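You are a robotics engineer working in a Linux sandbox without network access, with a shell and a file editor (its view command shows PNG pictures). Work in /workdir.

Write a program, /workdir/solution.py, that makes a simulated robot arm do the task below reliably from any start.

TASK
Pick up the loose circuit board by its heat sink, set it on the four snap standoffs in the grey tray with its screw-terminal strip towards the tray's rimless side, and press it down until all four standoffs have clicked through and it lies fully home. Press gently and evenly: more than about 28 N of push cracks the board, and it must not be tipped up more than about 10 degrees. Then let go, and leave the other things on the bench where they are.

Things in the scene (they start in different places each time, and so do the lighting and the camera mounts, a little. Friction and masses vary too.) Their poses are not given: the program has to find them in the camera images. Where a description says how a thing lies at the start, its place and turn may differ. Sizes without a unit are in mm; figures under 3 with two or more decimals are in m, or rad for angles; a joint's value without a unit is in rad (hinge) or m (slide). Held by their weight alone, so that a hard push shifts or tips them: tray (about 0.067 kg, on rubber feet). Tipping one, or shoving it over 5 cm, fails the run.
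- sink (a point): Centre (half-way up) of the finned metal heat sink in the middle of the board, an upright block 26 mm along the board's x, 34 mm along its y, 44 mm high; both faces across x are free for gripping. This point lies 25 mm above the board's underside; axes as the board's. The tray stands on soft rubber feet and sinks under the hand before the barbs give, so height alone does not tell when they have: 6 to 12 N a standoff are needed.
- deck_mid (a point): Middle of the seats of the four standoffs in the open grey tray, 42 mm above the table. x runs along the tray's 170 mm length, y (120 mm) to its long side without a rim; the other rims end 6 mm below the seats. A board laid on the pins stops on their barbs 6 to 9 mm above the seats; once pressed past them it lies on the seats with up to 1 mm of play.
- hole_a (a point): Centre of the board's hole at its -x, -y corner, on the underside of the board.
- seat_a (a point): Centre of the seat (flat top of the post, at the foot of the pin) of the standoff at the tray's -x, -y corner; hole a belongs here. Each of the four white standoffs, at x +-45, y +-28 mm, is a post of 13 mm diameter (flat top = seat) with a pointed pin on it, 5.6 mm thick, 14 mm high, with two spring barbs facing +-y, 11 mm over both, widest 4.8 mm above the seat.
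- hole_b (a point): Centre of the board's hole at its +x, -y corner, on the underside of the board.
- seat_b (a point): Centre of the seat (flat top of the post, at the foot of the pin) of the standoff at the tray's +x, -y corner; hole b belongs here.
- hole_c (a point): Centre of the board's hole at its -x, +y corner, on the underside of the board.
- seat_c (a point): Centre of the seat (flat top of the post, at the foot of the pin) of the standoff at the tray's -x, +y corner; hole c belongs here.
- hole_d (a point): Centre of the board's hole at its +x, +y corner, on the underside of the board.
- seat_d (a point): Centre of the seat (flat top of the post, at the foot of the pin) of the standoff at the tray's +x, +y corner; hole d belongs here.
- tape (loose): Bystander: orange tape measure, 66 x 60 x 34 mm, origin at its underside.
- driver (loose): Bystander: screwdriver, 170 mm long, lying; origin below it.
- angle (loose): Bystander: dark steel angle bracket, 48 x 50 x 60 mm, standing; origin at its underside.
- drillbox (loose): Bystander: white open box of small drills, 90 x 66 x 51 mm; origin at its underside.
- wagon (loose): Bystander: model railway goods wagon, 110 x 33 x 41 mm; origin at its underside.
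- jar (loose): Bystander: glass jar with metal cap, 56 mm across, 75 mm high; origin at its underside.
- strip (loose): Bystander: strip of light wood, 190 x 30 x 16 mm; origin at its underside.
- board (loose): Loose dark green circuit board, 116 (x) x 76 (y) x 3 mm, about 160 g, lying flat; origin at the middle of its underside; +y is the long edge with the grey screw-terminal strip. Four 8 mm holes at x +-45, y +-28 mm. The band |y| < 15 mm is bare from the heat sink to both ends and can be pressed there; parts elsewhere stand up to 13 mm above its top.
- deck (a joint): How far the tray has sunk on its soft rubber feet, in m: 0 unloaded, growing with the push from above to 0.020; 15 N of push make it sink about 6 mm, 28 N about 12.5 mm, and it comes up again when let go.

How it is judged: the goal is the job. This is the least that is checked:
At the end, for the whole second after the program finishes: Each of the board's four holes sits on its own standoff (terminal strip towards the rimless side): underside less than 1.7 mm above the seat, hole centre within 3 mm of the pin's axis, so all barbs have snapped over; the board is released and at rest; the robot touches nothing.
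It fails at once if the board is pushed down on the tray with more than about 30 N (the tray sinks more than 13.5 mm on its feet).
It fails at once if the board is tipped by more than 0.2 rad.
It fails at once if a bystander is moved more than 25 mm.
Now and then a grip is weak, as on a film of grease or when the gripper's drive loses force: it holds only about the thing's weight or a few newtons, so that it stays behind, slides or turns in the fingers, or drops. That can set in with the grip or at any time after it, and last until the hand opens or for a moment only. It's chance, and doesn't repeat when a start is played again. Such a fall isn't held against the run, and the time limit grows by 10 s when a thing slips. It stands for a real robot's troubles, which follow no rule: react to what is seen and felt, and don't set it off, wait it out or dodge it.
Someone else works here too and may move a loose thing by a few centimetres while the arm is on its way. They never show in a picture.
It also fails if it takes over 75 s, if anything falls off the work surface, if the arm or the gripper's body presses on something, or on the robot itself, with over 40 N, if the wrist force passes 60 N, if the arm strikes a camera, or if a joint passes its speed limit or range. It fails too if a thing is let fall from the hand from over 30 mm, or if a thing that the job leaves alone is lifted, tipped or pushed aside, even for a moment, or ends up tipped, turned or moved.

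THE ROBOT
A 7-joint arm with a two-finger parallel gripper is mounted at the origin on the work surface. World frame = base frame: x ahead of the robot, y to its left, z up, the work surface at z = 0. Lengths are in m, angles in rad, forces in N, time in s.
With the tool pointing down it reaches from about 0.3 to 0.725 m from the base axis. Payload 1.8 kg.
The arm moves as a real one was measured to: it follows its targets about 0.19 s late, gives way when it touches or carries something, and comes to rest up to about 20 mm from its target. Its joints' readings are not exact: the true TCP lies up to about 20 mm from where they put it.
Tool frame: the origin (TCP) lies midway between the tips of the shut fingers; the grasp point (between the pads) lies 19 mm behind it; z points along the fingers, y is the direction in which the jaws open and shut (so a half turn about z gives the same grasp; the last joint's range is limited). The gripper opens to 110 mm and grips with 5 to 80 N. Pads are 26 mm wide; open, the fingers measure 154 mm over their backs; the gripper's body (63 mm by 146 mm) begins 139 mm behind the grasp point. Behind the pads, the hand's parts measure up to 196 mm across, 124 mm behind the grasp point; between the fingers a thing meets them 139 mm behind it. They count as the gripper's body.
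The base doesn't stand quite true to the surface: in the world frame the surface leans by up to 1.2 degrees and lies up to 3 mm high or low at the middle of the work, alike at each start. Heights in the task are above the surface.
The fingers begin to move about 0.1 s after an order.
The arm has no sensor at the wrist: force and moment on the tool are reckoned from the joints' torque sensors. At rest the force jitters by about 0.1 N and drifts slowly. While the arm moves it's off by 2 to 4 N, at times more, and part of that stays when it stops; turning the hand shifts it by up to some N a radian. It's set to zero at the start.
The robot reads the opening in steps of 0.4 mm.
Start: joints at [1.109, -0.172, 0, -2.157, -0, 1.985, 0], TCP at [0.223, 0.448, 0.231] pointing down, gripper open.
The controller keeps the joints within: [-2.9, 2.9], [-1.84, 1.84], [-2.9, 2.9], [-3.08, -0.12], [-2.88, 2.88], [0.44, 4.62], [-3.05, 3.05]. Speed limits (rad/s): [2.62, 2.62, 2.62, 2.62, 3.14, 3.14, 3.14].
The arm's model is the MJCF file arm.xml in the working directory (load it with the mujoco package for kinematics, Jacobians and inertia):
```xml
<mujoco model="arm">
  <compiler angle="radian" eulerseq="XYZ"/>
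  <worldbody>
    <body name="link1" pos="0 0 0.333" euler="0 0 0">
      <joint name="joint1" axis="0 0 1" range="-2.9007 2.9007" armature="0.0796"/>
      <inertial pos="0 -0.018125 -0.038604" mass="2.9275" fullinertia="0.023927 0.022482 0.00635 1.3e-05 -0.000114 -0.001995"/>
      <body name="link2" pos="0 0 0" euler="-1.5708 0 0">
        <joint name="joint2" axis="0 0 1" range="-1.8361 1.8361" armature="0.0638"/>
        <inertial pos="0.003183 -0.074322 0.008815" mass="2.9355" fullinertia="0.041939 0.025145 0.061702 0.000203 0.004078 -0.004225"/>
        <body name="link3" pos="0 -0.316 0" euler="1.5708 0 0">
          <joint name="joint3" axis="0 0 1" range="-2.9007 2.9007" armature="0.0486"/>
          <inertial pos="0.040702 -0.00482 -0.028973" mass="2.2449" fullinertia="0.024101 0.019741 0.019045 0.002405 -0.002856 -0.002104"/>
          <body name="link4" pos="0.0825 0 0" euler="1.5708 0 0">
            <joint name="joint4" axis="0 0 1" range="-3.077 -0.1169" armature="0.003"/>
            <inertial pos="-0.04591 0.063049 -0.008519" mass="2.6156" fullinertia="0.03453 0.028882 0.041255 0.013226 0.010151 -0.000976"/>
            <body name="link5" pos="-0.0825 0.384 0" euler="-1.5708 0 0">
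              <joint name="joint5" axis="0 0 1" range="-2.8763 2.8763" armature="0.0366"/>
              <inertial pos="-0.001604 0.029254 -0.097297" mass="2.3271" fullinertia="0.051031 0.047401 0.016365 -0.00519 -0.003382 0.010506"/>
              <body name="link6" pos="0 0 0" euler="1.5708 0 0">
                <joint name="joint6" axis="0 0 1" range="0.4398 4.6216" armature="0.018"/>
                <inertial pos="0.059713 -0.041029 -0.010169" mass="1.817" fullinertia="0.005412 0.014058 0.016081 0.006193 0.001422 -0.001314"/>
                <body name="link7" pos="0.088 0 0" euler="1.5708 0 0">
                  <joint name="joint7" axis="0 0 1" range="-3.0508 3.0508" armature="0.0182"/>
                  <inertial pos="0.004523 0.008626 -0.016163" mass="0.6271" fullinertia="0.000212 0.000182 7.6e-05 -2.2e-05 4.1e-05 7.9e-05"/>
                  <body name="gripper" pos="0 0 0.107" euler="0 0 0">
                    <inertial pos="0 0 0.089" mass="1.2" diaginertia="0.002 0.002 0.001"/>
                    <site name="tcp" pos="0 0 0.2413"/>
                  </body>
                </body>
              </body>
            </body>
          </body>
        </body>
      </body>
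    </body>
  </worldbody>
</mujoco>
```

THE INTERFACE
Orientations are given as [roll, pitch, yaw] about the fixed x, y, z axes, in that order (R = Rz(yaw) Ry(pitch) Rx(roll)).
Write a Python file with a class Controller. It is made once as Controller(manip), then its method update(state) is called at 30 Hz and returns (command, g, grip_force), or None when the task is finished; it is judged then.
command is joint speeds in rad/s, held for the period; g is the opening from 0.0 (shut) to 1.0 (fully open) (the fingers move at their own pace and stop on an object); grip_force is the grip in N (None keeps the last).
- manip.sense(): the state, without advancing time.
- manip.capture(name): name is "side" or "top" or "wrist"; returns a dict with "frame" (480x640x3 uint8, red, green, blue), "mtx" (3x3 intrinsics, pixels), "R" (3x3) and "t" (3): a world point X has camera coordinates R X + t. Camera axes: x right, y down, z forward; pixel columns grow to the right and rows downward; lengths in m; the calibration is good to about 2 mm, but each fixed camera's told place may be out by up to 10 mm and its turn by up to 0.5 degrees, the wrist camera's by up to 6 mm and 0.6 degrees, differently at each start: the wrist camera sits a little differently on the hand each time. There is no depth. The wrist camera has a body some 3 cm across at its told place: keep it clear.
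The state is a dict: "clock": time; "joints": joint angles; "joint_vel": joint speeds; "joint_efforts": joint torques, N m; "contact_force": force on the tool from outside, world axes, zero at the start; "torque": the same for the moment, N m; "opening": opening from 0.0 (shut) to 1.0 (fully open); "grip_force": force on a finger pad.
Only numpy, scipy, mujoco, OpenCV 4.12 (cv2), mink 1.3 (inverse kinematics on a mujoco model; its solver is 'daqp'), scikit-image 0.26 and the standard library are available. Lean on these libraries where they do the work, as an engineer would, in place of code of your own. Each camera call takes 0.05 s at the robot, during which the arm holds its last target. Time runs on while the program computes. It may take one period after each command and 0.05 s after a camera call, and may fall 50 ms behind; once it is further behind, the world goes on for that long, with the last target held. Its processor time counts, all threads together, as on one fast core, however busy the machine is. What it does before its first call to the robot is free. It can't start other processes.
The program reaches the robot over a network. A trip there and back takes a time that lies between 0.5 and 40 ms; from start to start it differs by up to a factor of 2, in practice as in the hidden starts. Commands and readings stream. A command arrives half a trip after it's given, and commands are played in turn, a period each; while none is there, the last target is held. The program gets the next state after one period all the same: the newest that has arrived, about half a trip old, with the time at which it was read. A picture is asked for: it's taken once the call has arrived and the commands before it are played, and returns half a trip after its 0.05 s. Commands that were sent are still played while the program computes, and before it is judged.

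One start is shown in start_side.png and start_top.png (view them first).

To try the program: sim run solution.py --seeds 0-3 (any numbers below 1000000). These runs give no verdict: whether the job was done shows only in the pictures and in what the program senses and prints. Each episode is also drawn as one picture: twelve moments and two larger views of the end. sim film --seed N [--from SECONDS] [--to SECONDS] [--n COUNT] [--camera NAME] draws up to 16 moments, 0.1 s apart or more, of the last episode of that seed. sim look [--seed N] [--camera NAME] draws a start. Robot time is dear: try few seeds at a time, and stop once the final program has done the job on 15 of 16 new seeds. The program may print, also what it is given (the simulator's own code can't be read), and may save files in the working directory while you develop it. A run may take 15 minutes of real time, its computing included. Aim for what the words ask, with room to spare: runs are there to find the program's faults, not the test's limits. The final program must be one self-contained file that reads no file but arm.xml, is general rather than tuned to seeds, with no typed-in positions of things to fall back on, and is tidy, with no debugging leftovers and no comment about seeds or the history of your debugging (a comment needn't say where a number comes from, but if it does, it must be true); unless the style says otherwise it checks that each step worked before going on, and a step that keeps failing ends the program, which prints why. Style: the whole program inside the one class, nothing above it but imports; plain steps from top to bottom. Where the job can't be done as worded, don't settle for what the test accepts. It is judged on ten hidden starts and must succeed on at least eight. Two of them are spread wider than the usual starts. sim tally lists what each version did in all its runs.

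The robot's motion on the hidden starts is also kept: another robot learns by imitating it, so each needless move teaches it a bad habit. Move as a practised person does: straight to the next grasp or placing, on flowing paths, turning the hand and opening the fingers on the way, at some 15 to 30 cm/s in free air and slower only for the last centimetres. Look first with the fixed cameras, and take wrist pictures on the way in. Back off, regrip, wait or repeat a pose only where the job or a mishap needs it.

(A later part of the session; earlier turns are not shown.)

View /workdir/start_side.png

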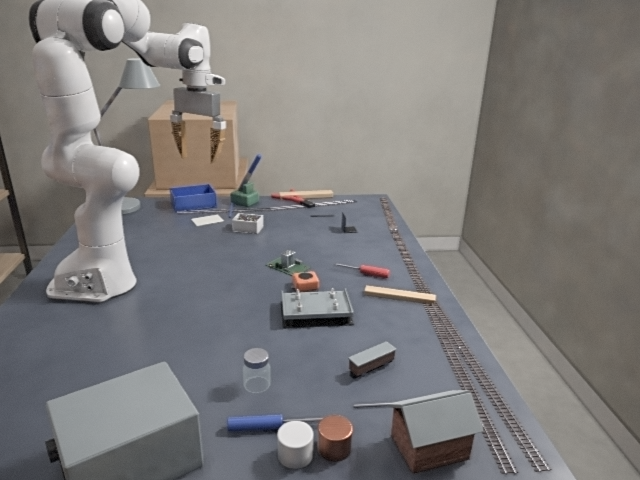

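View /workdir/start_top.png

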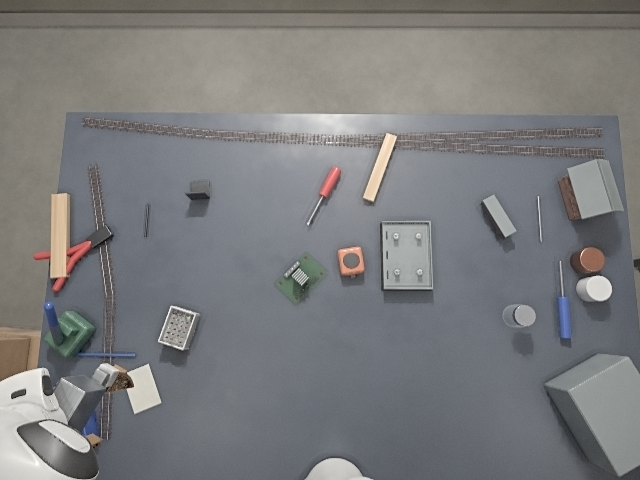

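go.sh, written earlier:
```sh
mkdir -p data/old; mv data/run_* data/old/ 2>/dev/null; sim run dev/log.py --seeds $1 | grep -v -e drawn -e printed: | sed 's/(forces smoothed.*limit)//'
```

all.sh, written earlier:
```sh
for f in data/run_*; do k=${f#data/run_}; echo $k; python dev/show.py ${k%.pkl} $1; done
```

```bash
cd /workdir && cat -n solution.py | sed -n 1,430p
```

```bash
cd /workdir && cat -n solution.py | sed -n 430,900p
```

```bash
cd /workdir && cat dev/log.py dev/go.sh dev/all.sh dev/show.py; sim tally
```

```text
     1	import cv2
     2	import mink
     3	import mujoco
     4	import numpy as np
     5	from numpy.linalg import inv, norm
     6	from scipy import ndimage
     7	from scipy.spatial.transform import Rotation
     8	
     9	
    10	class Controller:
    11	    """Puts the circuit board on the tray's standoffs and presses it home.
    12	
    13	    All four barbs at once can need more push than the board bears, so the hand keeps hold of
    14	    the heat sink and rocks the board a little under a moderate push: one end clicks, then the other.
    15	
    16	    The steps are generators that yield once per control period. They only lay down smooth,
    17	    overlapping strokes of the hand; servo() makes the arm follow them. Poses are 4x4 matrices
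    18	    in the world as the joint readings see it, so the readings' error cancels between the wrist
    19	    camera and the hand. The tray's origin is the middle of its seats.
    20	    """
    21	
    22	    class Failed(Exception):
    23	        """A step did not work and repeating it has not helped."""
    24	
    25	    # The things (m)
    26	    CORNERS = np.array([[-1, -1], [1, -1], [1, 1], [-1, 1]])
    27	    HOLES = np.c_[CORNERS * [0.045, 0.028], np.zeros(4)]
    28	    THICK = 0.003
    29	    SINK_WIDTH = 0.026
    30	    SINK_TOP = 0.047
    31	    SEAT_HEIGHT = 0.042
    32	    PIN_HEIGHT = 0.014
    33	    TRAY_FLOOR = -0.014
    34	    FEET_RATE, FEET_PRELOAD = 2000.0, 3.0     # N/m, N
    35	    HALF_TURN = np.radians(np.arange(0, 180, 4))
    36	    BENCH = (0.52, 0.0), (0.3, 0.5)   # middle and half size of the area within reach
    37	
    38	    # The job
    39	    STROKE = 0.110                    # the gripper's full opening
    40	    PICK_OPENING = 0.6
    41	    GRIP, WEAK_GRIP = 75.0, 35.0      # N
    42	    GRIP_HEIGHT = 0.011               # fingertips above the board's underside
    43	    HOVER = 0.095                     # above the grasp, where the reach curves down
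    44	    CARRY_HEIGHT = 0.085              # board's underside above the table
    45	    SPEED, TURN_SPEED = 0.26, 1.2     # m/s, rad/s
    46	    RETREAT = 0.1                     # fingertips above the seats at the end
    47	    HOME = 0.0016                     # a hole lower than this over its seat has snapped in
    48	    PUSH, MAX_PUSH = 16.0, 24.5       # N
    49	    TRIES = 6
    50	
    51	    # The arm's impedance, joint friction and steady torque error
    52	    PERIOD, LAG = 1 / 30, 0.145
    53	    JOINT_STIFFNESS = np.diag([40.0, 30, 50, 25, 35, 25, 10])
    54	    JOINT_DAMPING = np.diag([5.0, 6.0, 9.0, 4.5, 5.5, 2.4, 1.15])
    55	    TOOL_STIFFNESS = np.diag([320.0, 320, 320, 15, 15, 15])
    56	    TOOL_DAMPING = np.diag([35.0, 35, 35, 2.5, 2.5, 2.5])
    57	    FRICTION = np.array([0.78, 0.97, 0.6, 0.78, 0.85, 0.82, 0.4])
    58	    TORQUE_ERROR = np.array([-0.1, -1.0, 0.6, 0.95, 0.0, 0.15, 0.0])
    59	    MAX_JOINT_SPEED = np.array([2.0, 2.0, 2.0, 2.0, 2.4, 2.4, 2.6])
    60	
    61	    def __init__(self, manip):
    62	        self.manip = manip
    63	        self.model = mujoco.MjModel.from_xml_path("arm.xml")
    64	        self.measured = mink.Configuration(self.model)
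    65	        self.planned = mink.Configuration(self.model)
    66	        self.reach_task = mink.FrameTask("tcp", "site", position_cost=1.0, orientation_cost=0.5)
    67	        self.posture_task = mink.PostureTask(self.model, cost=[0, 0, 0.003, 0, 0, 0, 0])
    68	        self.posture_task.set_target(np.zeros(7))
    69	        self.limits = [mink.ConfigurationLimit(self.model, min_distance_from_limits=0.04)]
    70	        self.down = self.frame(rpy=(np.pi, 0, 0))
    71	        self.opening, self.push, self.lead = 1.0, 0.0, 0.0
    72	        self.trim = self.TORQUE_ERROR.copy()
    73	        self.friction = np.zeros(7)
    74	        self.strokes, self.history, self.loads = [], [], []
    75	        self.last_picture = -1.0
    76	        self.table, self.tray_seen, self.lifted = 0.0, False, False
    77	        self.steps = self.job()
    78	
    79	    def update(self, state):
    80	        self.read(state)
    81	        self.loads = self.loads[-5:] + [state["contact_force"][2]]
    82	        try:
    83	            next(self.steps)
    84	        except StopIteration:
    85	            return None
    86	        return self.servo(), self.opening, self.GRIP
    87	
    88	    # ------------------------------------------------------------------ the job
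    89	
    90	    def job(self):
    91	        self.start_servo()
    92	        try:
    93	            self.calibrate_wrist()
    94	            yield from self.survey()
    95	            yield from self.install()
    96	            print("Done: the board lies home on all four standoffs.")
    97	        except self.Failed as why:
    98	            print("Stopped:", why)
    99	            self.brake()
   100	            self.push = 0.0
   101	            yield from self.wait(0.5)
   102	
   103	    def survey(self):
   104	        """Find the board and the tray from above."""
   105	        for _ in range(self.TRIES):
   106	            view = self.picture("top")
   107	            self.board, self.tray = self.survey_board(view), self.survey_tray(view)
   108	            yield
   109	            if self.board is not None and self.tray is not None:
   110	                self.surveyed = self.board
   111	                return
   112	        raise self.Failed("the top camera does not show both the board and the tray")
   113	
   114	    def install(self):
   115	        """After a mishap the steps start again from the reach, leaving out what is already done."""
   116	        for _ in range(self.TRIES):
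   117	            if not (yield from self.reach()):
   118	                continue
   119	            placed = self.misfit(self.board) < 0.02 and self.see_both(self.picture()) and self.on_pins()
   120	            if not (yield from self.close()):
   121	                continue
   122	            if not placed and not ((yield from self.lift()) and (yield from self.carry()) and (yield from self.set_down())):
   123	                continue
   124	            if (yield from self.press()) and (yield from self.release()):
   125	                return
   126	        raise self.Failed(f"the board is not home after {self.TRIES} tries")
   127	
   128	    def reach(self):
   129	        """Bring the open fingers round the heat sink, steered by the wrist camera."""
   130	        self.side = self.choose_side()
   131	        hover = self.HOVER
   132	        if self.miss(self.grasp(0)) < 0.012:
   133	            hover, self.opening = 0.0, self.PICK_OPENING
   134	        elif self.hand[2, 3] < self.board[2, 3] + self.HOVER - 0.02:
   135	            yield from self.wait(self.rise_to(self.board[2, 3] + self.HOVER, 0.8) - 0.2)
   136	        arrival = self.now + self.move(self.grasp(hover))
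   137	        seen, self.unloaded = -1.0, self.load()
   138	        while True:
   139	            if self.now > arrival - 1.0:
   140	                self.opening = self.PICK_OPENING
   141	            if self.picture_due() and (self.in_view(self.board) or self.now > arrival):
   142	                if self.see_board((yield from self.look()), widely=self.now > arrival):
   143	                    seen = self.now
   144	                    if not hover and self.miss(self.grasp(0), self.goal) > 0.012:
   145	                        print("The board has moved: reaching again.")
   146	                        self.brake()
   147	                        return False
   148	                    self.steer(self.grasp(hover), arrival - self.now)
   149	            elif self.picture_due() and not self.tray_seen and self.in_view(self.tray, margin=130):
   150	                self.see_tray((yield from self.look()))
   151	
   152	            fresh = self.now - seen < 0.45
   153	            if hover and fresh and self.miss(self.grasp(hover), self.path(self.now)) < 0.025:
   154	                hover, self.unloaded = 0.0, self.load()
   155	                arrival = self.now + self.move(self.grasp(0), 1.1)
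   156	            elif not hover and self.felt() > 12:
   157	                print("The fingers met something on the way down.")
   158	                self.brake()
   159	                yield from self.wait(self.rise_to(self.hand[2, 3] + 0.06, 0.7))
   160	                return False
   161	            elif not hover and fresh and self.now > arrival + (-0.1 if self.miss(self.grasp(0)) < 0.003 else 0.6):
   162	                return True
   163	            elif self.now > max(arrival, seen) + 1.0:
   164	                print("The wrist camera does not show the board.")
   165	                yield from self.look_from_above()
   166	                return False
   167	            yield
   168	
   169	    def close(self):
   170	        """Close on the heat sink and note how the board sits in the hand."""
   171	        self.opening, self.unloaded = 0.0, self.load()
   172	        deadline = self.now + 0.9
   173	        while self.now < deadline:
   174	            if self.holding() and not self.weak():
   175	                self.held = inv(self.hand) @ self.board
   176	                if not self.see_held(self.picture()):
   177	                    break
   178	                self.board = self.hand @ self.held
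   179	                return True
   180	            yield
   181	        print("The fingers have no firm hold on the heat sink: gripping again.")
   182	        yield from self.let_go()
   183	        return False
   184	
   185	    def lift(self):
   186	        """Start the lift, and make sure that the board comes along."""
   187	        gripped, weak = self.held, 0
   188	        height = max(self.table + self.CARRY_HEIGHT, self.board[2, 3] + 0.04)
   189	        until = self.now + 0.42 * self.rise_to(self.hand[2, 3] + height - self.board[2, 3], 0.95)
   190	        while self.now < until and weak < 4:
   191	            weak += self.weak()
   192	            yield
   193	        if self.see_held((yield from self.look())) and not self.slipped(gripped) and not self.weak():
   194	            self.lifted = True
   195	            return True
   196	        print("The grip gave way at the lift: gripping again.")
   197	        yield from self.put_back()
   198	        return False
   199	
   200	    def carry(self):
   201	        """Bring the holes just above the pins, following any movement of the board in the fingers."""
   202	        if not self.tray_seen:        # the top camera's error at the board is a hint to that at the tray
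   203	            hint = 0.6 * np.clip((self.board - self.surveyed)[:2, 3], -0.03, 0.03)
   204	            self.tray = self.frame((*(self.tray[:2, 3] + hint), self.table + self.SEAT_HEIGHT), (0, 0, self.yaw(self.tray)))
   205	            self.surveyed = self.board
   206	        high, low = self.CARRY_HEIGHT - self.SEAT_HEIGHT, self.PIN_HEIGHT + 0.005
   207	        height, seen = high, -1.0
   208	        arrival = self.now + self.move(self.over_pins(height))
   209	        while True:
   210	            if self.picture_due():
   211	                view = yield from self.look()
   212	                board_seen = self.see_held(view) and self.holding()
   213	                if self.see_tray(view, self.held, widely=self.now > arrival) and board_seen:
   214	                    seen = self.now
   215	                if self.holding():
   216	                    self.steer(self.over_pins(height), arrival - self.now)
   217	            if not self.holding():
   218	                yield from self.lose_board()
   219	                return False
   220	            fresh = self.now - seen < 0.4
   221	            if height == high and fresh and self.miss(self.over_pins(low), self.path(self.now)) < 0.025:
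   222	                height = low
   223	                arrival = self.now + self.move(self.over_pins(height), 0.7)
   224	            elif height == low and fresh and self.now > arrival - 0.15 and self.lined_up(self.now - arrival):
   225	                return True
   226	            elif self.now > arrival + 5:
   227	                raise self.Failed("the board could not be lined up with the pins")
   228	            yield
   229	
   230	    def set_down(self):
   231	        """Lower the board until the barbs carry it."""
   232	        self.unloaded = self.load()
   233	        for _ in range(self.TRIES):
   234	            arrival = self.now + self.move(self.over_pins(0.007), 0.6) + 0.1
   235	            while self.now < arrival and self.felt() < 5:
   236	                yield
   237	            self.brake()
   238	            view = self.picture()
   239	            if not self.holding():
   240	                yield from self.lose_board()
   241	                return False
   242	            self.see_gripped(view)
   243	            if self.on_pins():
   244	                return True
   245	            print("The holes missed the pins: lining up again.")
   246	            yield from self.wait(self.move(self.over_pins(self.PIN_HEIGHT + 0.005), 0.6) + self.LAG)
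   247	            self.see_gripped(self.picture())
   248	            yield from self.wait(self.move(self.over_pins(self.PIN_HEIGHT + 0.005), 0.4) + self.LAG)
   249	        raise self.Failed("the board does not go onto the pins")
   250	
   251	    def press(self):
   252	        """Push and lean onto each end in turn until the camera sees its holes on their seats."""
   253	        rest, gripped, heights = self.tray, self.held, self.end_heights()
   254	        planned = self.vector(self.hand)
   255	        wanted, unfelt, sound = self.PUSH, 0.0, not self.weak() and abs(self.held[2, 3] - self.GRIP_HEIGHT) < 0.012
   256	
   257	        def lean(angle, duration):
   258	            nonlocal planned
   259	            board = rest @ self.frame((0, 0, (heights[1] + heights[-1]) / 2), (0, angle, 0))
   260	            before, planned = planned, self.vector(board @ inv(gripped))
   261	            return self.now + self.add_stroke((planned - before) * [0, 0, 1, 1, 1, 0], duration)
   262	
   263	        for end in [end for end in (1, -1) if heights[end] > 0.001 and sound] or [1]:
   264	            heights[end], extra = 0.0, 0.015
   265	            slope = heights[-end] / 0.09
   266	            arrival = lean(end * (slope + extra), 1.3)
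   267	            while sound:
   268	                more = np.clip(3 * (wanted - unfelt - self.felt()), -30, 20) * self.PERIOD
   269	                self.push = max(0.01, self.push + more)
   270	                self.goal[2] -= more / self.FEET_RATE
   271	                if self.picture_due(0.2) and self.see_gripped((yield from self.look())):
   272	                    borne = self.FEET_PRELOAD + self.FEET_RATE * (rest[2, 3] - self.tray[2, 3])
   273	                    unfelt = max(0.0, borne - self.felt()) if borne > 12 else 0.0
   274	                    if self.end_heights()[end] < 0.0006 or self.now > arrival + 2.2:
   275	                        break
   276	                    if self.now > arrival:
   277	                        wanted, extra = min(wanted + 2.5, self.MAX_PUSH), min(extra + 0.008, 0.045)
   278	                        lean(end * (slope + extra), 0.4)
   279	                sound = not self.weak() and not self.slipped(gripped) and self.now < arrival + 3
   280	                yield
   281	
   282	        self.brake()
   283	        while self.push > 0:
   284	            self.push = max(0.0, self.push - 70 * self.PERIOD)
   285	            self.goal[2] = self.hand[2, 3] + 0.001
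   286	            yield
   287	        self.tray, self.board = rest, rest @ inv(self.tray) @ self.board
   288	        if not sound:
   289	            print("The grip gave way under the push: gripping again.")
   290	            yield from self.let_go()
   291	        return sound
   292	
   293	    def release(self):
   294	        """Open the hand and rise, checking on the way that all four holes lie on their seats."""
   295	        self.opening = 1.0
   296	        yield from self.wait(0.15)
   297	        arrival = self.now + self.rise_to(self.tray[2, 3] + self.RETREAT, 1.1) + self.LAG
   298	        yield from self.wait(0.3)
   299	        while self.now < arrival:
   300	            if self.picture_due() and self.see_both((yield from self.look())) and self.is_home():
   301	                yield from self.wait(arrival - self.now)
   302	                return True
   303	            if self.hole_heights().max() > 2 * self.HOME:
   304	                break
   305	            yield
   306	        print("The board is not home yet: pressing again.")
   307	        self.brake()
   308	        return False
   309	
   310	    # ------------------------------------------------------------------ mishaps
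   311	
   312	    def put_back(self):
   313	        """Lower a slipping board to where it lay, and open the fingers."""
   314	        self.brake()
   315	        arrival = self.now + self.rise_to((self.board @ inv(self.held))[2, 3], 0.6) + self.LAG
   316	        while self.now < arrival and self.holding() and self.felt() < 8:
   317	            yield
   318	        self.brake()
   319	        yield from self.let_go()
   320	
   321	    def let_go(self):
   322	        self.opening = self.PICK_OPENING
   323	        yield from self.wait(0.35)
   324	
   325	    def lose_board(self):
   326	        """Stop, and look for the board below the hand."""
   327	        print("The board fell from the fingers.")
   328	        last = self.hand @ self.held
   329	        self.board = self.frame((*last[:2, 3], self.table), (0, 0, self.yaw(last)))
   330	        self.brake()
   331	        self.opening = 1.0
   332	        yield from self.wait(self.rise_to(self.table + 0.15, 0.8) + self.LAG)
   333	        found = self.see_board(self.picture(), widely=True)
   334	        yield
   335	        if not found:
   336	            yield from self.look_from_above()
   337	
   338	    def look_from_above(self):
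   339	        """Swing the arm out of the top camera's way and find the board again."""
   340	        self.brake()
   341	        yield from self.wait(self.rise_to(self.table + 0.2, 0.9) - 0.3)
   342	        aside = self.frame(rpy=(0, 0, 0.7 if self.goal[1] > -0.05 else -0.7)) @ self.pose(self.goal)
   343	        yield from self.wait(self.move(aside) + self.LAG)
   344	        self.board = self.surveyed = self.survey_board(self.picture("top"))
   345	        yield
   346	        if self.board is None:
   347	            raise self.Failed("no camera shows the board")
   348	
   349	    # ------------------------------------------------------------------ geometry of the job
   350	
   351	    def choose_side(self):
   352	        """Of the two ways round, take the one with least turning that the last joint allows."""
   353	        def cost(side):
   354	            bearing = [np.arctan2(T[1, 3], T[0, 3]) for T in (self.board, self.tray)]
   355	            twist = [self.wrap(self.yaw(T) + side - b) for T, b in zip((self.board, self.tray), bearing)]
   356	            turning = abs(twist[0] + bearing[0] - self.goal[5]) + abs(twist[1] + bearing[1] - twist[0] - bearing[0])
   357	            return turning + 100 * max(0.0, np.abs(twist).max() - 2.7)
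   358	
   359	        return min((np.pi / 2, -np.pi / 2), key=cost)
   360	
   361	    def grasp(self, hover):
   362	        """The hand's pose this far above its grip on the heat sink."""
   363	        return self.board @ self.frame((0, 0, self.GRIP_HEIGHT + hover), (np.pi, 0, self.side))
   364	
   365	    def over_pins(self, height):
   366	        """The hand's pose that holds the board square over the pins, this high above the seats."""
   367	        return self.tray @ self.frame((0, 0, height)) @ inv(self.held)
   368	
   369	    def misfit(self, board):
   370	        """Largest sideways distance of a hole from its pin."""
   371	        return norm((self.moved(inv(self.tray) @ board, self.HOLES) - self.HOLES)[:, :2], axis=1).max()
   372	
   373	    def lined_up(self, waited):
   374	        """Whether the held board may go down. The pins' points guide it, so the bar eases with time."""
   375	        return self.misfit(self.hand @ self.held) < min(0.0025, 0.0013 + 0.001 * waited)
   376	
   377	    def hole_heights(self):
   378	        return self.moved(inv(self.tray) @ self.board, self.HOLES)[:, 2]
   379	
   380	    def end_heights(self):
   381	        return {end: self.hole_heights()[self.CORNERS[:, 0] == end].mean() for end in (1, -1)}
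   382	
   383	    def is_home(self):
   384	        return self.on_pins() and self.hole_heights().max() < self.HOME
   385	
   386	    def on_pins(self):
   387	        return self.misfit(self.board) < 0.003 and self.hole_heights().mean() < self.PIN_HEIGHT - 0.003
   388	
   389	    def slipped(self, gripped):
   390	        """Whether the board has slid or turned in the fingers since it sat as gripped."""
   391	        change = inv(gripped) @ self.held
   392	        return norm(change[:3, 3]) > 0.004 or Rotation.from_matrix(change[:3, :3]).magnitude() > 0.08
   393	
   394	    def miss(self, goal, pose=None):
   395	        """Sideways distance of the hand (or of a planned pose) from a goal, its turn included."""
   396	        error = self.vector(goal) - (self.vector(self.hand) if pose is None else pose)
   397	        return np.hypot(norm(error[:2]), 0.05 * error[5])
   398	
   399	    def holding(self):
   400	        return -0.008 < self.state["opening"] * self.STROKE - self.SINK_WIDTH < 0.004
   401	
   402	    def weak(self):
   403	        return self.state["grip_force"] < self.WEAK_GRIP
   404	
   405	    def felt(self):
   406	        """The push on the hand since it last hung free."""
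   407	        return self.load(2) - self.unloaded
   408	
   409	    def load(self, samples=6):
   410	        """Upward force on the hand, averaged over the last periods."""
   411	        return np.mean(self.loads[-samples:])
   412	
   413	    # ------------------------------------------------------------------ motion
   414	
   415	    def read(self, state):
   416	        self.state, self.now = state, state["clock"]
   417	        self.measured.update(np.array(state["joints"]))
   418	        self.hand = self.measured.get_transform_frame_to_world("tcp", "site").as_matrix()
   419	
   420	    def start_servo(self):
   421	        self.target = np.array(self.state["joints"])
   422	        self.planned.update(self.target.copy())
   423	        self.goal = self.vector(self.hand)
   424	
   425	    def wait(self, duration):
   426	        until = self.now + duration
   427	        while self.now < until:
   428	            yield
   429	
   430	    def move(self, goal, duration=None):
```

```text
   430	    def move(self, goal, duration=None):
   431	        """Add a stroke that ends the path at this pose, on top of those under way."""
   432	        return self.add_stroke(self.vector(goal) - self.goal, duration)
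   433	
   434	    def steer(self, goal, duration):
   435	        """Correct the path's end in about this time. The height comes first; the noisier tilt is averaged."""
   436	        change = self.vector(goal) - self.goal
   437	        self.add_stroke(change * [0, 0, 1, 0.5, 0.5, 0], 0.6)
   438	        self.add_stroke(change * [1, 1, 0, 0, 0, 1], max(duration, 0.4, 3.5 * np.sqrt(norm(change[:2])), 2 * abs(change[5])))
   439	
   440	    def rise_to(self, z, duration):
   441	        return self.add_stroke(np.array([0, 0, z - self.goal[2], 0, 0, 0]), duration)
   442	
   443	    def add_stroke(self, change, duration=None):
   444	        if duration is None:
   445	            duration = 0.6 + max(norm(change[:3]) / self.SPEED, abs(change[5]) / self.TURN_SPEED)
   446	        self.strokes = [s for s in self.strokes if s[0] + s[1] > self.now] + [(self.now, duration, change)]
   447	        self.goal = self.goal + change
   448	        return duration
   449	
   450	    def brake(self):
   451	        """Drop the rest of the path and slow to a stop."""
   452	        here = self.path(self.now)
   453	        velocity = (self.path(self.now + 0.01) - here) / 0.01
   454	        half = np.clip(norm(velocity[:3]), 0.02, 0.25)
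   455	        self.strokes = [(self.now - half, 2 * half, velocity * half)]
   456	        self.goal = here + velocity * half / 2
   457	
   458	    def path(self, time):
   459	        """Planned position and roll, pitch, yaw. Each stroke speeds up and slows down smoothly."""
   460	        pose = self.goal.copy()
   461	        for start, duration, change in self.strokes:
   462	            ramp = min(0.6, duration / 2)
   463	            t = np.array([time - start, time - start - duration + ramp])
   464	            u = np.clip(t / ramp, 0, 1)
   465	            way = ramp * (u ** 3 - u ** 4 / 2) + np.maximum(t - ramp, 0)
   466	            pose -= change * (1 - (way[0] - way[1]) / (duration - ramp))
   467	        return pose
   468	
   469	    def ik_step(self, time):
   470	        """The joint step from the planned posture to the path's pose at this time."""
   471	        self.reach_task.set_target(mink.SE3.from_matrix(self.pose(self.path(time))))
   472	        tasks = [self.reach_task, self.posture_task]
   473	        return mink.solve_ik(self.planned, tasks, 1.0, "daqp", damping=1e-6, limits=self.limits)
   474	
   475	    def servo(self):
   476	        """Joint speeds that keep the soft, sticky arm on the path, LAG behind it."""
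   477	        for _ in range(2):
   478	            self.planned.integrate_inplace(self.ik_step(self.now), 1.0)
   479	        q, ahead, behind = self.planned.q, self.ik_step(self.now + self.PERIOD), self.ik_step(self.now - self.PERIOD)
   480	        speed, acceleration = (ahead - behind) / (2 * self.PERIOD), (ahead + behind) / self.PERIOD ** 2
   481	        self.history = self.history[-10:] + [np.r_[self.now, q, speed]]
   482	        times, *columns = np.array(self.history).T
   483	        due = np.array([np.interp(self.now - self.LAG, times, column) for column in columns])
   484	        speed_error = due[7:] - self.state["joint_vel"]
   485	        error = due[:7] - self.state["joints"] + 0.07 * speed_error
   486	
   487	        data, J, inertia = self.measured.data, np.zeros((6, 7)), self.measured.get_inertia_matrix()
   488	        mujoco.mj_jacSite(self.model, data, J[:3], J[3:], self.model.site("tcp").id)
   489	        if self.push > 0:             # while pressing, the height is left to the force
   490	            error -= np.linalg.pinv(J)[:, 2] * (J[2] @ error)
   491	            acceleration[:] = 0
   492	        stiffness = self.JOINT_STIFFNESS + J.T @ self.TOOL_STIFFNESS @ J
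   493	        damping = self.JOINT_DAMPING + J.T @ self.TOOL_DAMPING @ J
   494	        self.trim += 0.65 * self.PERIOD * stiffness @ np.clip(error, -0.005, 0.005)
   495	        self.friction += 0.72 * (self.FRICTION * np.tanh((speed + 5.8 * error) / 0.012) - self.friction)
   496	        torque = inertia @ (0.7 * np.clip(acceleration, -5, 5) + 1.7 * speed_error) + 0.72 * damping @ speed
   497	        torque += self.friction + self.trim - J[2] * self.push
   498	        wanted = q + self.lead * speed + 0.4 * error + np.linalg.solve(stiffness, torque)
   499	        wanted = np.clip(wanted, self.model.jnt_range[:, 0] + 0.02, self.model.jnt_range[:, 1] - 0.02)
   500	        command = (wanted - self.target) / self.PERIOD
   501	        command /= max(1.0, np.max(abs(command) / self.MAX_JOINT_SPEED))
   502	        self.target += command * self.PERIOD
   503	        return command
   504	
   505	    # ------------------------------------------------------------------ seeing with the wrist camera
   506	
   507	    def picture(self, name="wrist"):
   508	        """A picture with its camera's pose; for the wrist also the hand's pose and what it hides."""
   509	        shot = self.manip.capture(name)
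   510	        self.read(self.manip.sense())
   511	        camera = np.eye(4)
   512	        camera[:3, :3], camera[:3, 3] = shot["R"], shot["t"]
   513	        view = {"frame": shot["frame"], "K": shot["mtx"], "camera": camera,
   514	                "hidden": np.zeros(shot["frame"].shape[:2], np.uint8)}
   515	        if name == "wrist":
   516	            self.last_picture = self.now
   517	            view["hand"] = inv(camera) @ self.told_mount
   518	            view["camera"] = self.mount @ inv(view["hand"])
   519	            half = self.state["opening"] * self.STROKE / 2
   520	            profile = ((-0.002, 0.002), (0.003, 0.002), (0.025, -0.045), (0.042, -0.09), (0.042, -0.13), (-0.002, -0.13))
   521	            for s in (1, -1):
   522	                finger = [(x, s * (half + y), z) for x in (-0.015, 0.015) for y, z in profile]
   523	                self.hide(view["hidden"], self.project(view["K"], self.mount, finger))
   524	        return view
   525	
   526	    def look(self):
   527	        """A wrist picture on the move. The arm's target runs ahead to bridge the camera's pause."""
   528	        self.lead = 0.021
   529	        yield
   530	        self.lead = 0.0
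   531	        return self.picture()
   532	
   533	    def picture_due(self, interval=0.25):
   534	        return self.now - self.last_picture > interval
   535	
   536	    def in_view(self, thing, margin=60):
   537	        pixel = self.project(self.K, self.mount @ inv(self.hand), thing[:3, 3])
   538	        return np.all(pixel > margin) and np.all(pixel < np.subtract((640, 480), margin))
   539	
   540	    def calibrate_wrist(self):
   541	        """Find how the camera really sits on the hand from the outline of the fingertips."""
   542	        y = self.state["opening"] * self.STROKE / 2
   543	        outline = np.array([(0.013, y + 0.0126, -0.03), (0.013, y, 0), (-0.013, y, 0), (-0.013, y, -0.04)])
   544	        edges = np.vstack([self.lines(outline, 0.0015), self.lines(outline[::-1] * [1, -1, 1], 0.0015)])
   545	        for _ in range(self.TRIES):
   546	            shot = self.manip.capture("wrist")
   547	            self.K = shot["mtx"]
   548	            self.told_mount = np.vstack([np.c_[shot["R"], shot["t"]], [0, 0, 0, 1]]) @ self.hand
   549	            r, _, b = cv2.split(shot["frame"].astype(np.float32))
   550	            orange = cv2.GaussianBlur((r - b) / (r + b + 30), (0, 0), 0.8) / 0.015
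   551	            nothing = np.zeros(orange.shape, np.uint8)
   552	            self.mount, good, seen = self.fit(orange, nothing, self.told_mount, edges, 0.009, 0.009, tilt=0.004)
   553	            if good > 0.5 * seen:
   554	                return
   555	        raise self.Failed("the wrist camera does not show the fingertips")
   556	
   557	    def fit_board(self, view, guess, reach):
   558	        """The board's pose near a guess from its outline and copper rings, or None."""
   559	        eye = inv(view["camera"] @ guess)[:3, 3]
   560	        if "chroma" not in view:
   561	            view["chroma"] = cv2.GaussianBlur(view["frame"] @ np.float32([-0.4, 0.57, -0.17]), (0, 0), 0.8)
   562	        edges = [self.circle(hole + [0, 0, self.THICK], 0.0062, -1, 28) for hole in self.HOLES]
   563	        for s in (1, -1):             # a side that faces the camera shows its lower edge
   564	            z = 0.0 if s * eye[0] > 0.058 else self.THICK
   565	            edges.append(self.lines([(s * 0.058, -s * 0.036, z), (s * 0.058, s * 0.036, z)]))
   566	            z = 0.0 if s * eye[1] > 0.038 else self.THICK
   567	            for x0, x1 in ((0.056, 0.032), (-0.032, -0.056)):
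   568	                edges.append(self.lines([(s * x0, s * 0.038, z), (s * x1, s * 0.038, z)]))
   569	        pose, good, seen = self.fit(view["chroma"], view["hidden"], view["camera"] @ guess, np.vstack(edges), reach, 1.5 * reach)
   570	        return inv(view["camera"]) @ pose if good > max(55, 0.62 * seen) else None
   571	
   572	    def see_board(self, view, widely):
   573	        """Update the pose of the board where it lies: on the table or, after a fall, aslant on something."""
   574	        pose = self.fit_board(view, self.board, 0.008)
   575	        turns = self.yaw(self.board) + np.radians(np.arange(-90, 90, 5) if widely else np.arange(-20, 21, 5))
   576	        anyhow = self.lifted and widely
   577	        tilts = [(0, 0)] + [size * np.array(way) for size in (0.25, 0.5) for way in ((1, 0), (-1, 0), (0, 1), (0, -1)) if anyhow]
   578	        for z in (0.0, 0.025, 0.05) if anyhow else (0.0,):
   579	            guess = None if pose is not None else self.search_board(view, self.board[:2, 3], (0.14, 0.14), self.table + z, turns)
   580	            for tilt in tilts if z else tilts[:1]:
   581	                if guess is not None and pose is None:
   582	                    pose = self.fit_board(view, guess @ self.frame(rpy=(*tilt, 0)), 0.016)
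   583	        if pose is not None:
   584	            self.board = pose
   585	            if not self.lifted:
   586	                self.table = pose[2, 3]
   587	        return pose is not None
   588	
   589	    def see_both(self, view):
   590	        """Update the poses of the tray and of the board on it."""
   591	        pose = self.fit_board(view, self.board, 0.01)
   592	        if pose is None or not self.see_tray(view, inv(view["hand"]) @ pose):
   593	            return False
   594	        self.board = pose
   595	        return True
   596	
   597	    def see_gripped(self, view):
   598	        """Update the poses of the tray and of the board in the hand."""
   599	        seen = self.see_held(view)
   600	        self.board = view["hand"] @ self.held
   601	        return self.see_tray(view, self.held) and seen
   602	
   603	    def see_held(self, view):
   604	        """Update the pose of the board in the hand."""
   605	        for slide, turn, reach in ((0, 0, 0.004), (0.016, 0, 0.012), (0.008, 0.2, 0.012), (0.008, -0.2, 0.012)):
   606	            pose = self.fit_board(view, view["hand"] @ self.frame((0, 0, slide), (0, turn, 0)) @ self.held, reach)
   607	            if pose is not None:
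   608	                self.held = inv(view["hand"]) @ pose
   609	                return True
   610	        return False
   611	
   612	    def see_tray(self, view, board_in_hand=None, widely=False):
   613	        """Update the tray's pose from its rims, slots and posts, as far as the board lets them show."""
   614	        if not self.in_view(self.tray):
   615	            return False
   616	        hidden = view["hidden"].copy()
   617	        blocks = ((0.060, 0.040), self.THICK), ((0.028, 0.040), 0.016), ((0.015, 0.019), self.SINK_TOP)
   618	        for half, top in blocks if board_in_hand is not None else ():
   619	            box = [(*corner, z) for corner in self.CORNERS * half for z in (0, top)]
   620	            self.hide(hidden, self.project(self.K, self.mount @ board_in_hand, box))
   621	        edges = [self.circle(seat, 0.0065, 1, 12) for seat in self.HOLES]
   622	        for x, y in ((-0.0851, -0.0601), (0.0819, -0.0569)):
   623	            edges.append(self.lines([(x, 0.058, -0.006), (x, y, -0.006), (-x, y, -0.006), (-x, 0.058, -0.006)], 0.004))
   624	        edges.append(self.lines([(0.075, 0.06, self.TRAY_FLOOR), (-0.075, 0.06, self.TRAY_FLOOR)], 0.004))
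   625	        for x in (-0.05, 0, 0.05):
   626	            slot = self.CORNERS[[0, 3, 2, 1, 0]] * [0.011, 0.0019] + [x, 0.0494]
   627	            edges.append(self.lines(np.c_[slot, np.full(5, self.TRAY_FLOOR)]))
   628	        light = cv2.GaussianBlur(np.log(view["frame"][..., 1] + np.float32(15)), (0, 0), 0.7) / 0.028
   629	        guesses = [((0, 0), 0.013 if self.tray_seen else 0.04)]
   630	        guesses += [(shift, 0.04) for shift in ((0, 0), *self.CORNERS * 0.035) if widely]
   631	        best, share = None, 0.6 if self.tray_seen or widely else 0.72
   632	        for shift, reach in guesses:
   633	            guess = view["camera"] @ self.tray @ self.frame((*shift, 0))
   634	            pose, good, seen = self.fit(light, hidden, guess, np.vstack(edges), reach, 0.012, reverse=0.4)
   635	            pose = inv(view["camera"]) @ pose
   636	            if good > max(90, share * seen) and abs(pose[2, 3] - self.tray[2, 3]) < 0.02:
   637	                best, share = pose, good / seen
   638	            if share > 0.75:
   639	                break
   640	        if best is not None:
   641	            self.tray, self.tray_seen = best, True
   642	        return best is not None
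   643	
   644	    def fit(self, image, hidden, pose, edges, reach, depth, reverse=0.0, tilt=0.06):
   645	        """Fit a thing's pose in the wrist camera to the edges in an image.
   646	
   647	        edges holds points and their directions, the brighter side on the left. The shift and
   648	        turn with most edge support within reach (and depth, in height) is refined by robust
   649	        least squares. reverse is the worth of an edge of opposite contrast, tilt the expected
   650	        error of the guess's tilt. Returns the pose and how many points matched and were visible.
   651	        """
   652	        guess, rows = pose, np.arange(len(edges))
   653	        firmness = 1 / np.array([0.02, 0.02, 0.02, tilt, tilt, 0.2]) ** 2
   654	        for span in (reach, 0.018 * (reach > 0.03), 0.0):
   655	            points = self.moved(pose, edges[:, :3])
   656	            pixels = self.project(self.K, pose, edges[:, :3])
   657	            along = self.project(self.K, pose, edges[:, :3] + 1e-4 * edges[:, 3:]) - pixels
   658	            normal = along[:, ::-1] * [1, -1] / norm(along, axis=1, keepdims=True)
   659	            slide = np.c_[normal, -np.sum(normal * points[:, :2], 1) / points[:, 2]] @ pose[:3, :3]
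   660	            slide *= self.K[0, 0] / points[:, 2:]
   661	            J = np.c_[slide, np.cross(edges[:, :3], slide)]     # pixels across the edge per shift and turn
   662	
   663	            scale = self.K[0, 0] / max(pose[2, 3], 0.15)
   664	            r = int(1.4 * span * scale) + 6
   665	            across = np.arange(-r, r + 1)
   666	            at = (pixels[:, None] + across[:, None] * normal[:, None]).astype(np.float32)
   667	            free = cv2.remap(hidden, at, None, cv2.INTER_NEAREST, borderValue=1) == 0
   668	            free = ndimage.minimum_filter1d(free, 5, axis=1)
   669	            slope = np.gradient(cv2.remap(image, at, None, cv2.INTER_LINEAR), axis=1)
   670	            slope = np.maximum(slope, -reverse * slope) * free
   671	            score = slope / (1 + slope)
   672	
   673	            move = np.zeros(6)
   674	            if span:
   675	                move = self.best_support(np.where(free, score, 0.25), J, span, depth, scale)
   676	            peaks = (slope >= np.roll(slope, 1, 1)) & (slope > np.roll(slope, -1, 1))
   677	            near = np.exp(-0.5 * ((across - (J @ move)[:, None]) / 2.5) ** 2)
   678	            k = np.clip((score * peaks * near).argmax(1), 1, 2 * r - 1)
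   679	            a, b, c = (slope[rows, k + i] for i in (-1, 0, 1))
   680	            found = k - r + np.clip(0.5 * (c - a) / np.maximum(2 * b - a - c, 1e-6), -1, 1)
   681	            turned = np.r_[0, 0, 0, Rotation.from_matrix(guess[:3, :3].T @ pose[:3, :3]).as_rotvec()]
   682	            for width in (2.0, 1.2, 0.7, 0.7):
   683	                weighted = J.T * score[rows, k] / (1 + ((found - J @ move) / width) ** 2) ** 2 / 2
   684	                move = np.linalg.solve(weighted @ J + np.diag(firmness), weighted @ found - firmness * turned)
   685	            pose = pose @ self.frame(move[:3], move[3:])
   686	        return pose, np.sum((abs(found - J @ move) < 1) & (b > 0.4) & free[:, r]), np.sum(free[:, r])
   687	
   688	    @staticmethod
   689	    def best_support(score, J, span, depth, scale):
   690	        """Coarse-to-fine search for the shift and turn that put most edge points on strong edges."""
   691	        used = np.ptp(score, axis=1) > 0
   692	        score, J, r = score[used], J[used][:, [0, 1, 2, 5]].astype(np.float32), score.shape[1] // 2
   693	
   694	        def support(tries, spacing, thin=1):
   695	            wide = ndimage.maximum_filter1d(score[::thin], int(spacing * scale) // 2 * 2 + 1, axis=1)
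   696	            where = np.clip(tries.reshape(-1, 4).astype(np.float32) @ J[::thin].T + (r + 0.5), 0, 2 * r).astype(np.int32)
   697	            where += np.arange(len(wide), dtype=np.int32) * wide.shape[1]
   698	            return wide.take(where).sum(axis=1).reshape(tries.shape[:-1])
   699	
   700	        n = max(2, round(span / 0.003))
   701	        step = np.array([span / n, span / n, depth / 2, min(0.03, 4 * span)])
   702	        tries = np.moveaxis(np.mgrid[-n:n + 1, -n:n + 1, -2:3, -2:3], 0, -1) * step
   703	        value = support(tries, step[0], max(1, len(score) * n * n // 12000))
   704	        peaks = value == ndimage.maximum_filter(value, (3, 3, 1, 3))
   705	        moves = tries[peaks][np.argsort(-value[peaks])[:16]]
   706	        around = np.mgrid[-1:2, -1:2, -1:2, -1:2].reshape(4, -1).T
   707	        for share in (0.6, 0.3, 0.15):
   708	            tries = moves[:, None] + around * step * share
   709	            value = support(tries, max(step[0] * share, 2 / scale))
   710	            moves = tries[np.arange(len(moves)), value.argmax(axis=1)]
   711	        x, y, z, turn = moves[value.max(axis=1).argmax()]
   712	        return np.array([x, y, z, 0, 0, turn])
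   713	
   714	    # ------------------------------------------------------------------ searching a plan view
   715	
   716	    def sample(self, view, image, pose, points):
   717	        pixels = self.project(view["K"], view["camera"] @ pose, points)
   718	        return ndimage.map_coordinates(image, np.moveaxis(pixels[..., ::-1], -1, 0), order=1)
   719	
   720	    def match(self, view, evidence, centre, half, z, turns, size, template):
   721	        """Best place and turn of a template(|x|, |y|) in a plan view of the level plane at height z."""
   722	        cell = 0.003
   723	        corner = np.subtract(centre, half)
   724	        plane = np.array([[cell, 0, corner[0]], [0, cell, corner[1]], [0, 0, z], [0, 0, 1]])
   725	        plan = cv2.warpPerspective(evidence, view["K"] @ view["camera"][:3] @ plane,
   726	                                   [int(2 * h / cell) for h in half], flags=cv2.INTER_LINEAR | cv2.WARP_INVERSE_MAP)
   727	        n = int(size / cell)
   728	        y, x = np.mgrid[-n:n + 1, -n:n + 1] * cell
   729	        best = (-np.inf, None)
   730	        for angle in turns:
   731	            c, s = np.cos(angle), np.sin(angle)
   732	            kernel = template(abs(x * c + y * s), abs(y * c - x * s)).astype(np.float32)
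   733	            _, score, _, at = cv2.minMaxLoc(cv2.filter2D(plan, -1, kernel, borderType=cv2.BORDER_CONSTANT))
   734	            if score > best[0]:
   735	                best = (score, self.frame((*(corner + np.multiply(at, cell)), z), (0, 0, angle)))
   736	        return best
   737	
   738	    def search_board(self, view, centre, half, z, turns):
   739	        """Rough pose of a green rectangle of the board's size, or None."""
   740	        def template(x, y):
   741	            inside = (x < 0.058) & (y < 0.038)
   742	            bare = inside * np.where(x > 0.026, 1.0, 0.2)
   743	            around = (x < 0.070) & (y < 0.050) & ~inside
   744	            return bare / bare.sum() - around / around.sum()
   745	
   746	        r, g, b = (channel.astype(np.float32) for channel in cv2.split(cv2.blur(view["frame"], (3, 3))))
   747	        green = np.clip(((g - np.maximum(r, b)) / (g + 20) - 0.03) / 0.08, -0.5, 0.5) * (1 - view["hidden"])
   748	        score, pose = self.match(view, green, centre, half, z, turns, 0.085, template)
   749	        return pose if score > 0.42 else None
   750	
   751	    def survey_board(self, view):
   752	        """Rough pose of the board anywhere on the bench, or None. The grey terminal strip marks its +y edge."""
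   753	        pose = self.search_board(view, *self.BENCH, self.table, self.HALF_TURN)
   754	        if pose is None:
   755	            return None
   756	        grey = view["frame"].min(axis=2).astype(np.float32)
   757	        strip = np.array([[(x, y, 0.015) for x in np.linspace(-0.022, 0.022, 19)] for y in (0.029, 0.031, 0.033)])
   758	        near, far = (np.percentile(self.sample(view, grey, pose, strip * [1, s, 1]), 35, axis=1).max() for s in (1, -1))
   759	        return pose @ self.frame(rpy=(0, 0, np.pi * (far > near)))
   760	
   761	    def survey_tray(self, view):
   762	        """Rough pose of an outline round a plain floor with four posts, or None. Slots mark the rimless side."""
   763	        def template(x, y):
   764	            outline = abs(np.maximum(x - 0.084, y - 0.059)) < 0.003
   765	            to_post = np.hypot(x - 0.045, y - 0.028)
   766	            posts = to_post < 0.008
   767	            floor = (x < 0.07) & (y < 0.04) & (to_post > 0.018)
   768	            return (outline / outline.sum() + posts / posts.sum()) / 2 - floor / floor.sum()
   769	
   770	        light = np.log(view["frame"].mean(axis=2, dtype=np.float32) + 10)
   771	        detail = cv2.morphologyEx(light, cv2.MORPH_GRADIENT, np.ones((3, 3)))
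   772	        score, pose = self.match(view, np.clip(detail / 0.2, 0, 1), *self.BENCH, self.SEAT_HEIGHT - 0.004, self.HALF_TURN, 0.108, template)
   773	        if score < 0.45:
   774	            return None
   775	        pose[2, 3] = self.SEAT_HEIGHT
   776	        dark = cv2.morphologyEx(light, cv2.MORPH_BLACKHAT, np.ones((5, 5)))
   777	        rows = np.array([[[(x + dx, y, self.TRAY_FLOOR) for x in xs for dx in (-0.005, 0, 0.005)]
   778	                          for y in np.arange(0.044, 0.055, 0.001)] for xs in ((-0.05, 0, 0, 0.05), (-0.025, 0.025) * 2)])
   779	        near, far = (np.subtract(*self.sample(view, dark, pose, rows * [1, s, 1]).mean(axis=2)).max() for s in (1, -1))
   780	        return pose @ self.frame(rpy=(0, 0, np.pi * (far > near)))
   781	
   782	    # ------------------------------------------------------------------ small helpers
   783	
   784	    @staticmethod
   785	    def frame(xyz=(0, 0, 0), rpy=(0, 0, 0)):
   786	        pose = np.eye(4)
   787	        pose[:3, :3], pose[:3, 3] = Rotation.from_euler("xyz", rpy).as_matrix(), xyz
   788	        return pose
   789	
   790	    def pose(self, vector):
   791	        return self.frame(vector[:3], vector[3:]) @ self.down
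   792	
   793	    def vector(self, hand):
   794	        """Position and roll, pitch, yaw of a hand pose, the yaw within a half turn of the arm's bearing."""
   795	        roll, pitch, yaw = Rotation.from_matrix((hand @ self.down)[:3, :3]).as_euler("xyz")
   796	        bearing = np.arctan2(hand[1, 3], hand[0, 3])
   797	        return np.r_[hand[:3, 3], roll, pitch, bearing + self.wrap(yaw - bearing)]
   798	
   799	    @staticmethod
   800	    def yaw(pose):
   801	        return np.arctan2(pose[1, 0], pose[0, 0])
   802	
   803	    @staticmethod
   804	    def wrap(angle):
   805	        return (angle + np.pi) % (2 * np.pi) - np.pi
   806	
   807	    @staticmethod
   808	    def moved(pose, points):
   809	        return np.asarray(points) @ pose[:3, :3].T + pose[:3, 3]
   810	
   811	    def project(self, K, pose, points):
   812	        p = self.moved(pose, points) @ K.T
   813	        return p[..., :2] / np.maximum(p[..., 2:], 0.01)
   814	
   815	    @staticmethod
   816	    def hide(mask, pixels):
   817	        cv2.fillConvexPoly(mask, cv2.convexHull(pixels.astype(np.int32)), 1)
   818	
   819	    @staticmethod
   820	    def lines(corners, step=0.003):
   821	        """Points and directions along a chain of straight edges."""
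   822	        rows = []
   823	        for a, b in zip(np.array(corners[:-1]), np.array(corners[1:])):
   824	            n = max(1, round(norm(b - a) / step))
   825	            rows.append(np.c_[a + (np.arange(n)[:, None] + 0.5) / n * (b - a), np.tile((b - a) / norm(b - a), (n, 1))])
   826	        return np.vstack(rows)
   827	
   828	    @staticmethod
   829	    def circle(centre, radius, turn, n):
   830	        """Points and directions round a level circle, anticlockwise for turn = 1."""
   831	        angle = np.linspace(0, 2 * np.pi, n, endpoint=False)
   832	        c, s, o = np.cos(angle), np.sin(angle), np.zeros(n)
   833	        return np.c_[centre + radius * np.c_[c, s, o], turn * np.c_[-s, c, o]]
```

```text
import sys,os,pickle,time; sys.path.insert(0,'/workdir')
import numpy as np, importlib.util
sp=importlib.util.spec_from_file_location('sol','/workdir/solution.py'); sol=importlib.util.module_from_spec(sp); sp.loader.exec_module(sol)
class Controller(sol.Controller):
    def __init__(s,m):
        super().__init__(m); s.L=[]; s.P=[]; s.F=[]; s.tag=None
    def update(s,st):
        t=time.process_time()
        try: r=super().update(st)
        except Exception:
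            import traceback; traceback.print_exc(file=sys.stdout); r=None
        g=s.steps; names=[]
        while g is not None and g.gi_frame is not None: names.append(g.gi_code.co_name); g=g.gi_yieldfrom
        s.L.append(dict(st=s.state,hand=s.hand,path=s.path(s.now),due=s.path(s.now-s.LAG),push=s.push,cmd=None if r is None else r[0],step=names,cpu=time.process_time()-t,op=s.opening,tray=getattr(s,'tray',None)))
        if r is None or (s.now>70 and len(s.L)%30==0):
            print('log',s.tag); pickle.dump((s.L,s.P,s.F,s.mount,s.told_mount),open(f'/workdir/data/run_{s.tag}.pkl','wb'))
        return r
    def survey(s):
        yield from super().survey(); s.tag='%d_%d'%(s.board[1,3]*1e3,s.tray[1,3]*1e3)
    def picture(s,name='wrist'):
        v=super().picture(name); s.P.append(dict(v,t=s.now,name=name,op=s.state['opening'])); return v
    def fit(s,image,hidden,pose,edges,reach,depth,**k):
        r=super().fit(image,hidden,pose,edges,reach,depth,**k); s.F.append((len(s.P)-1,'tray' if 'reverse' in k else 'board',reach,pose,*r,edges)); return r
    def note(s,r,v): s.L[-1]['both']=(r,s.hole_heights(),s.tray[2,3],s.felt(),np.r_[s.held[:3,3],-(np.linalg.inv(s.tray)@v['hand'])[2,1]*np.sign(s.side)],s.misfit(s.board),s.now); return r
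    def see_both(s,v): return s.note(super().see_both(v),v)
    def see_gripped(s,v): return s.note(super().see_gripped(v),v)
mkdir -p data/old; mv data/run_* data/old/ 2>/dev/null; sim run dev/log.py --seeds $1 | grep -v -e drawn -e printed: | sed 's/(forces smoothed.*limit)//'
for f in data/run_*; do k=${f#data/run_}; echo $k; python dev/show.py ${k%.pkl} $1; done
import sys,pickle,numpy as np,cv2
from scipy.spatial.transform import Rotation as Ro
np.set_printoptions(precision=1,suppress=True,linewidth=220); inv=np.linalg.inv
def p6(T): return np.r_[T[:3,3]*1e3,np.degrees(Ro.from_matrix(T[:3,:3]).as_euler('xyz'))]
L,P,F,M,M0=pickle.load(open(f'data/run_{sys.argv[1]}.pkl','rb')); mode=sys.argv[2]; a,b,n=(list(map(float,sys.argv[3:]))+[0,99,3][len(sys.argv)-3:])
if 'l' in mode:
  for l in L[::int(n)]:
    s=l['st']
    if a<=s['clock']<=b: print('%.2f'%s['clock'],l['step'][-2:],l['hand'][:3,3]*1e3,'e',(l['hand'][:3,3]-l['due'][:3])*1e3,'F',s['contact_force'],'push %.1f op %.1f g %.0f cpu %.0f'%(l['push'],s['opening']*110,s['grip_force'],l['cpu']*1e3))
if 'f' in mode:
  for i,k,reach,g,T,good,seen,E in F[1:]:
    if a<=P[i]['t']<=b: print(i,'%.2f'%P[i]['t'],k,reach,good,seen,p6(inv(P[i]['camera'])@T),'in hand',p6(inv(M)@T)[:5])
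if 'p' in mode:
  I=[]
  for i,p in enumerate(P):
    if a<=p['t']<=b:
      im=p['frame'][...,::-1].copy()
      for f in F:
        if f[0]==i:
          x=(f[7][:,:3]@f[4][:3,:3].T+f[4][:3,3])@p['K'].T
          for u in x[::2,:2]/x[::2,2:]: cv2.circle(im,tuple(np.rint(u).astype(int)),0,(0,0,255) if f[5]<.7*f[6] else (0,255,255),-1)
      cv2.putText(im,'%d %.2f'%(i,p['t']),(5,20),0,.7,(255,255,255),2); I.append(im)
  I=I[::int(n)][:12]; I+=[I[0]*0]*(-len(I)%3); cv2.imwrite('/tmp/a.png',np.vstack([np.hstack(I[i:i+3]) for i in range(0,len(I),3)]))
if 'b' in mode:
  for l in L:
    if 'both' in l: r,h,z,f,tip,mf,t=l['both']; print('%.2f'%t,r,h*1e3,'z %.1f F %.1f push %.1f'%(z*1e3,f,l['push']),tip*1e3,'misfit %.1f'%(mf*1e3))
version 1, dev/grab.py: 4 runs, on seeds 0-3; peak wrist force 0 N, highest fall 0 mm, largest shift of a thing to be left alone 0 mm
version 2, dev/grab.py: 16 runs, on seeds 4-19; peak wrist force 0 N, highest fall 0 mm, largest shift of a thing to be left alone 0 mm
version 3, dev/exp1.py: 3 runs, on seeds 0-2; peak wrist force 2 N, highest fall 0 mm, largest shift of a thing to be left alone 0 mm
version 4, dev/log.py: 2 runs, on seeds 0-1; peak wrist force 28 N, highest fall 2 mm, largest shift of a thing to be left alone 0 mm
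version 5, dev/log.py: 8 runs, on seeds 0-3; peak wrist force 19 N, highest fall 0 mm, largest shift of a thing to be left alone 0 mm
version 6, dev/log.py: 8 runs, on seeds 4-11; peak wrist force 31 N, highest fall 24 mm, largest shift of a thing to be left alone 4 mm
version 7, dev/rock.py: 2 runs, on seeds 4-5; peak wrist force 21 N, highest fall 0 mm, largest shift of a thing to be left alone 0 mm
version 8, dev/log.py: 4 runs, on seeds 4-7; peak wrist force 22 N, highest fall 0 mm, largest shift of a thing to be left alone 0 mm
The program as it stands hasn't run.
```

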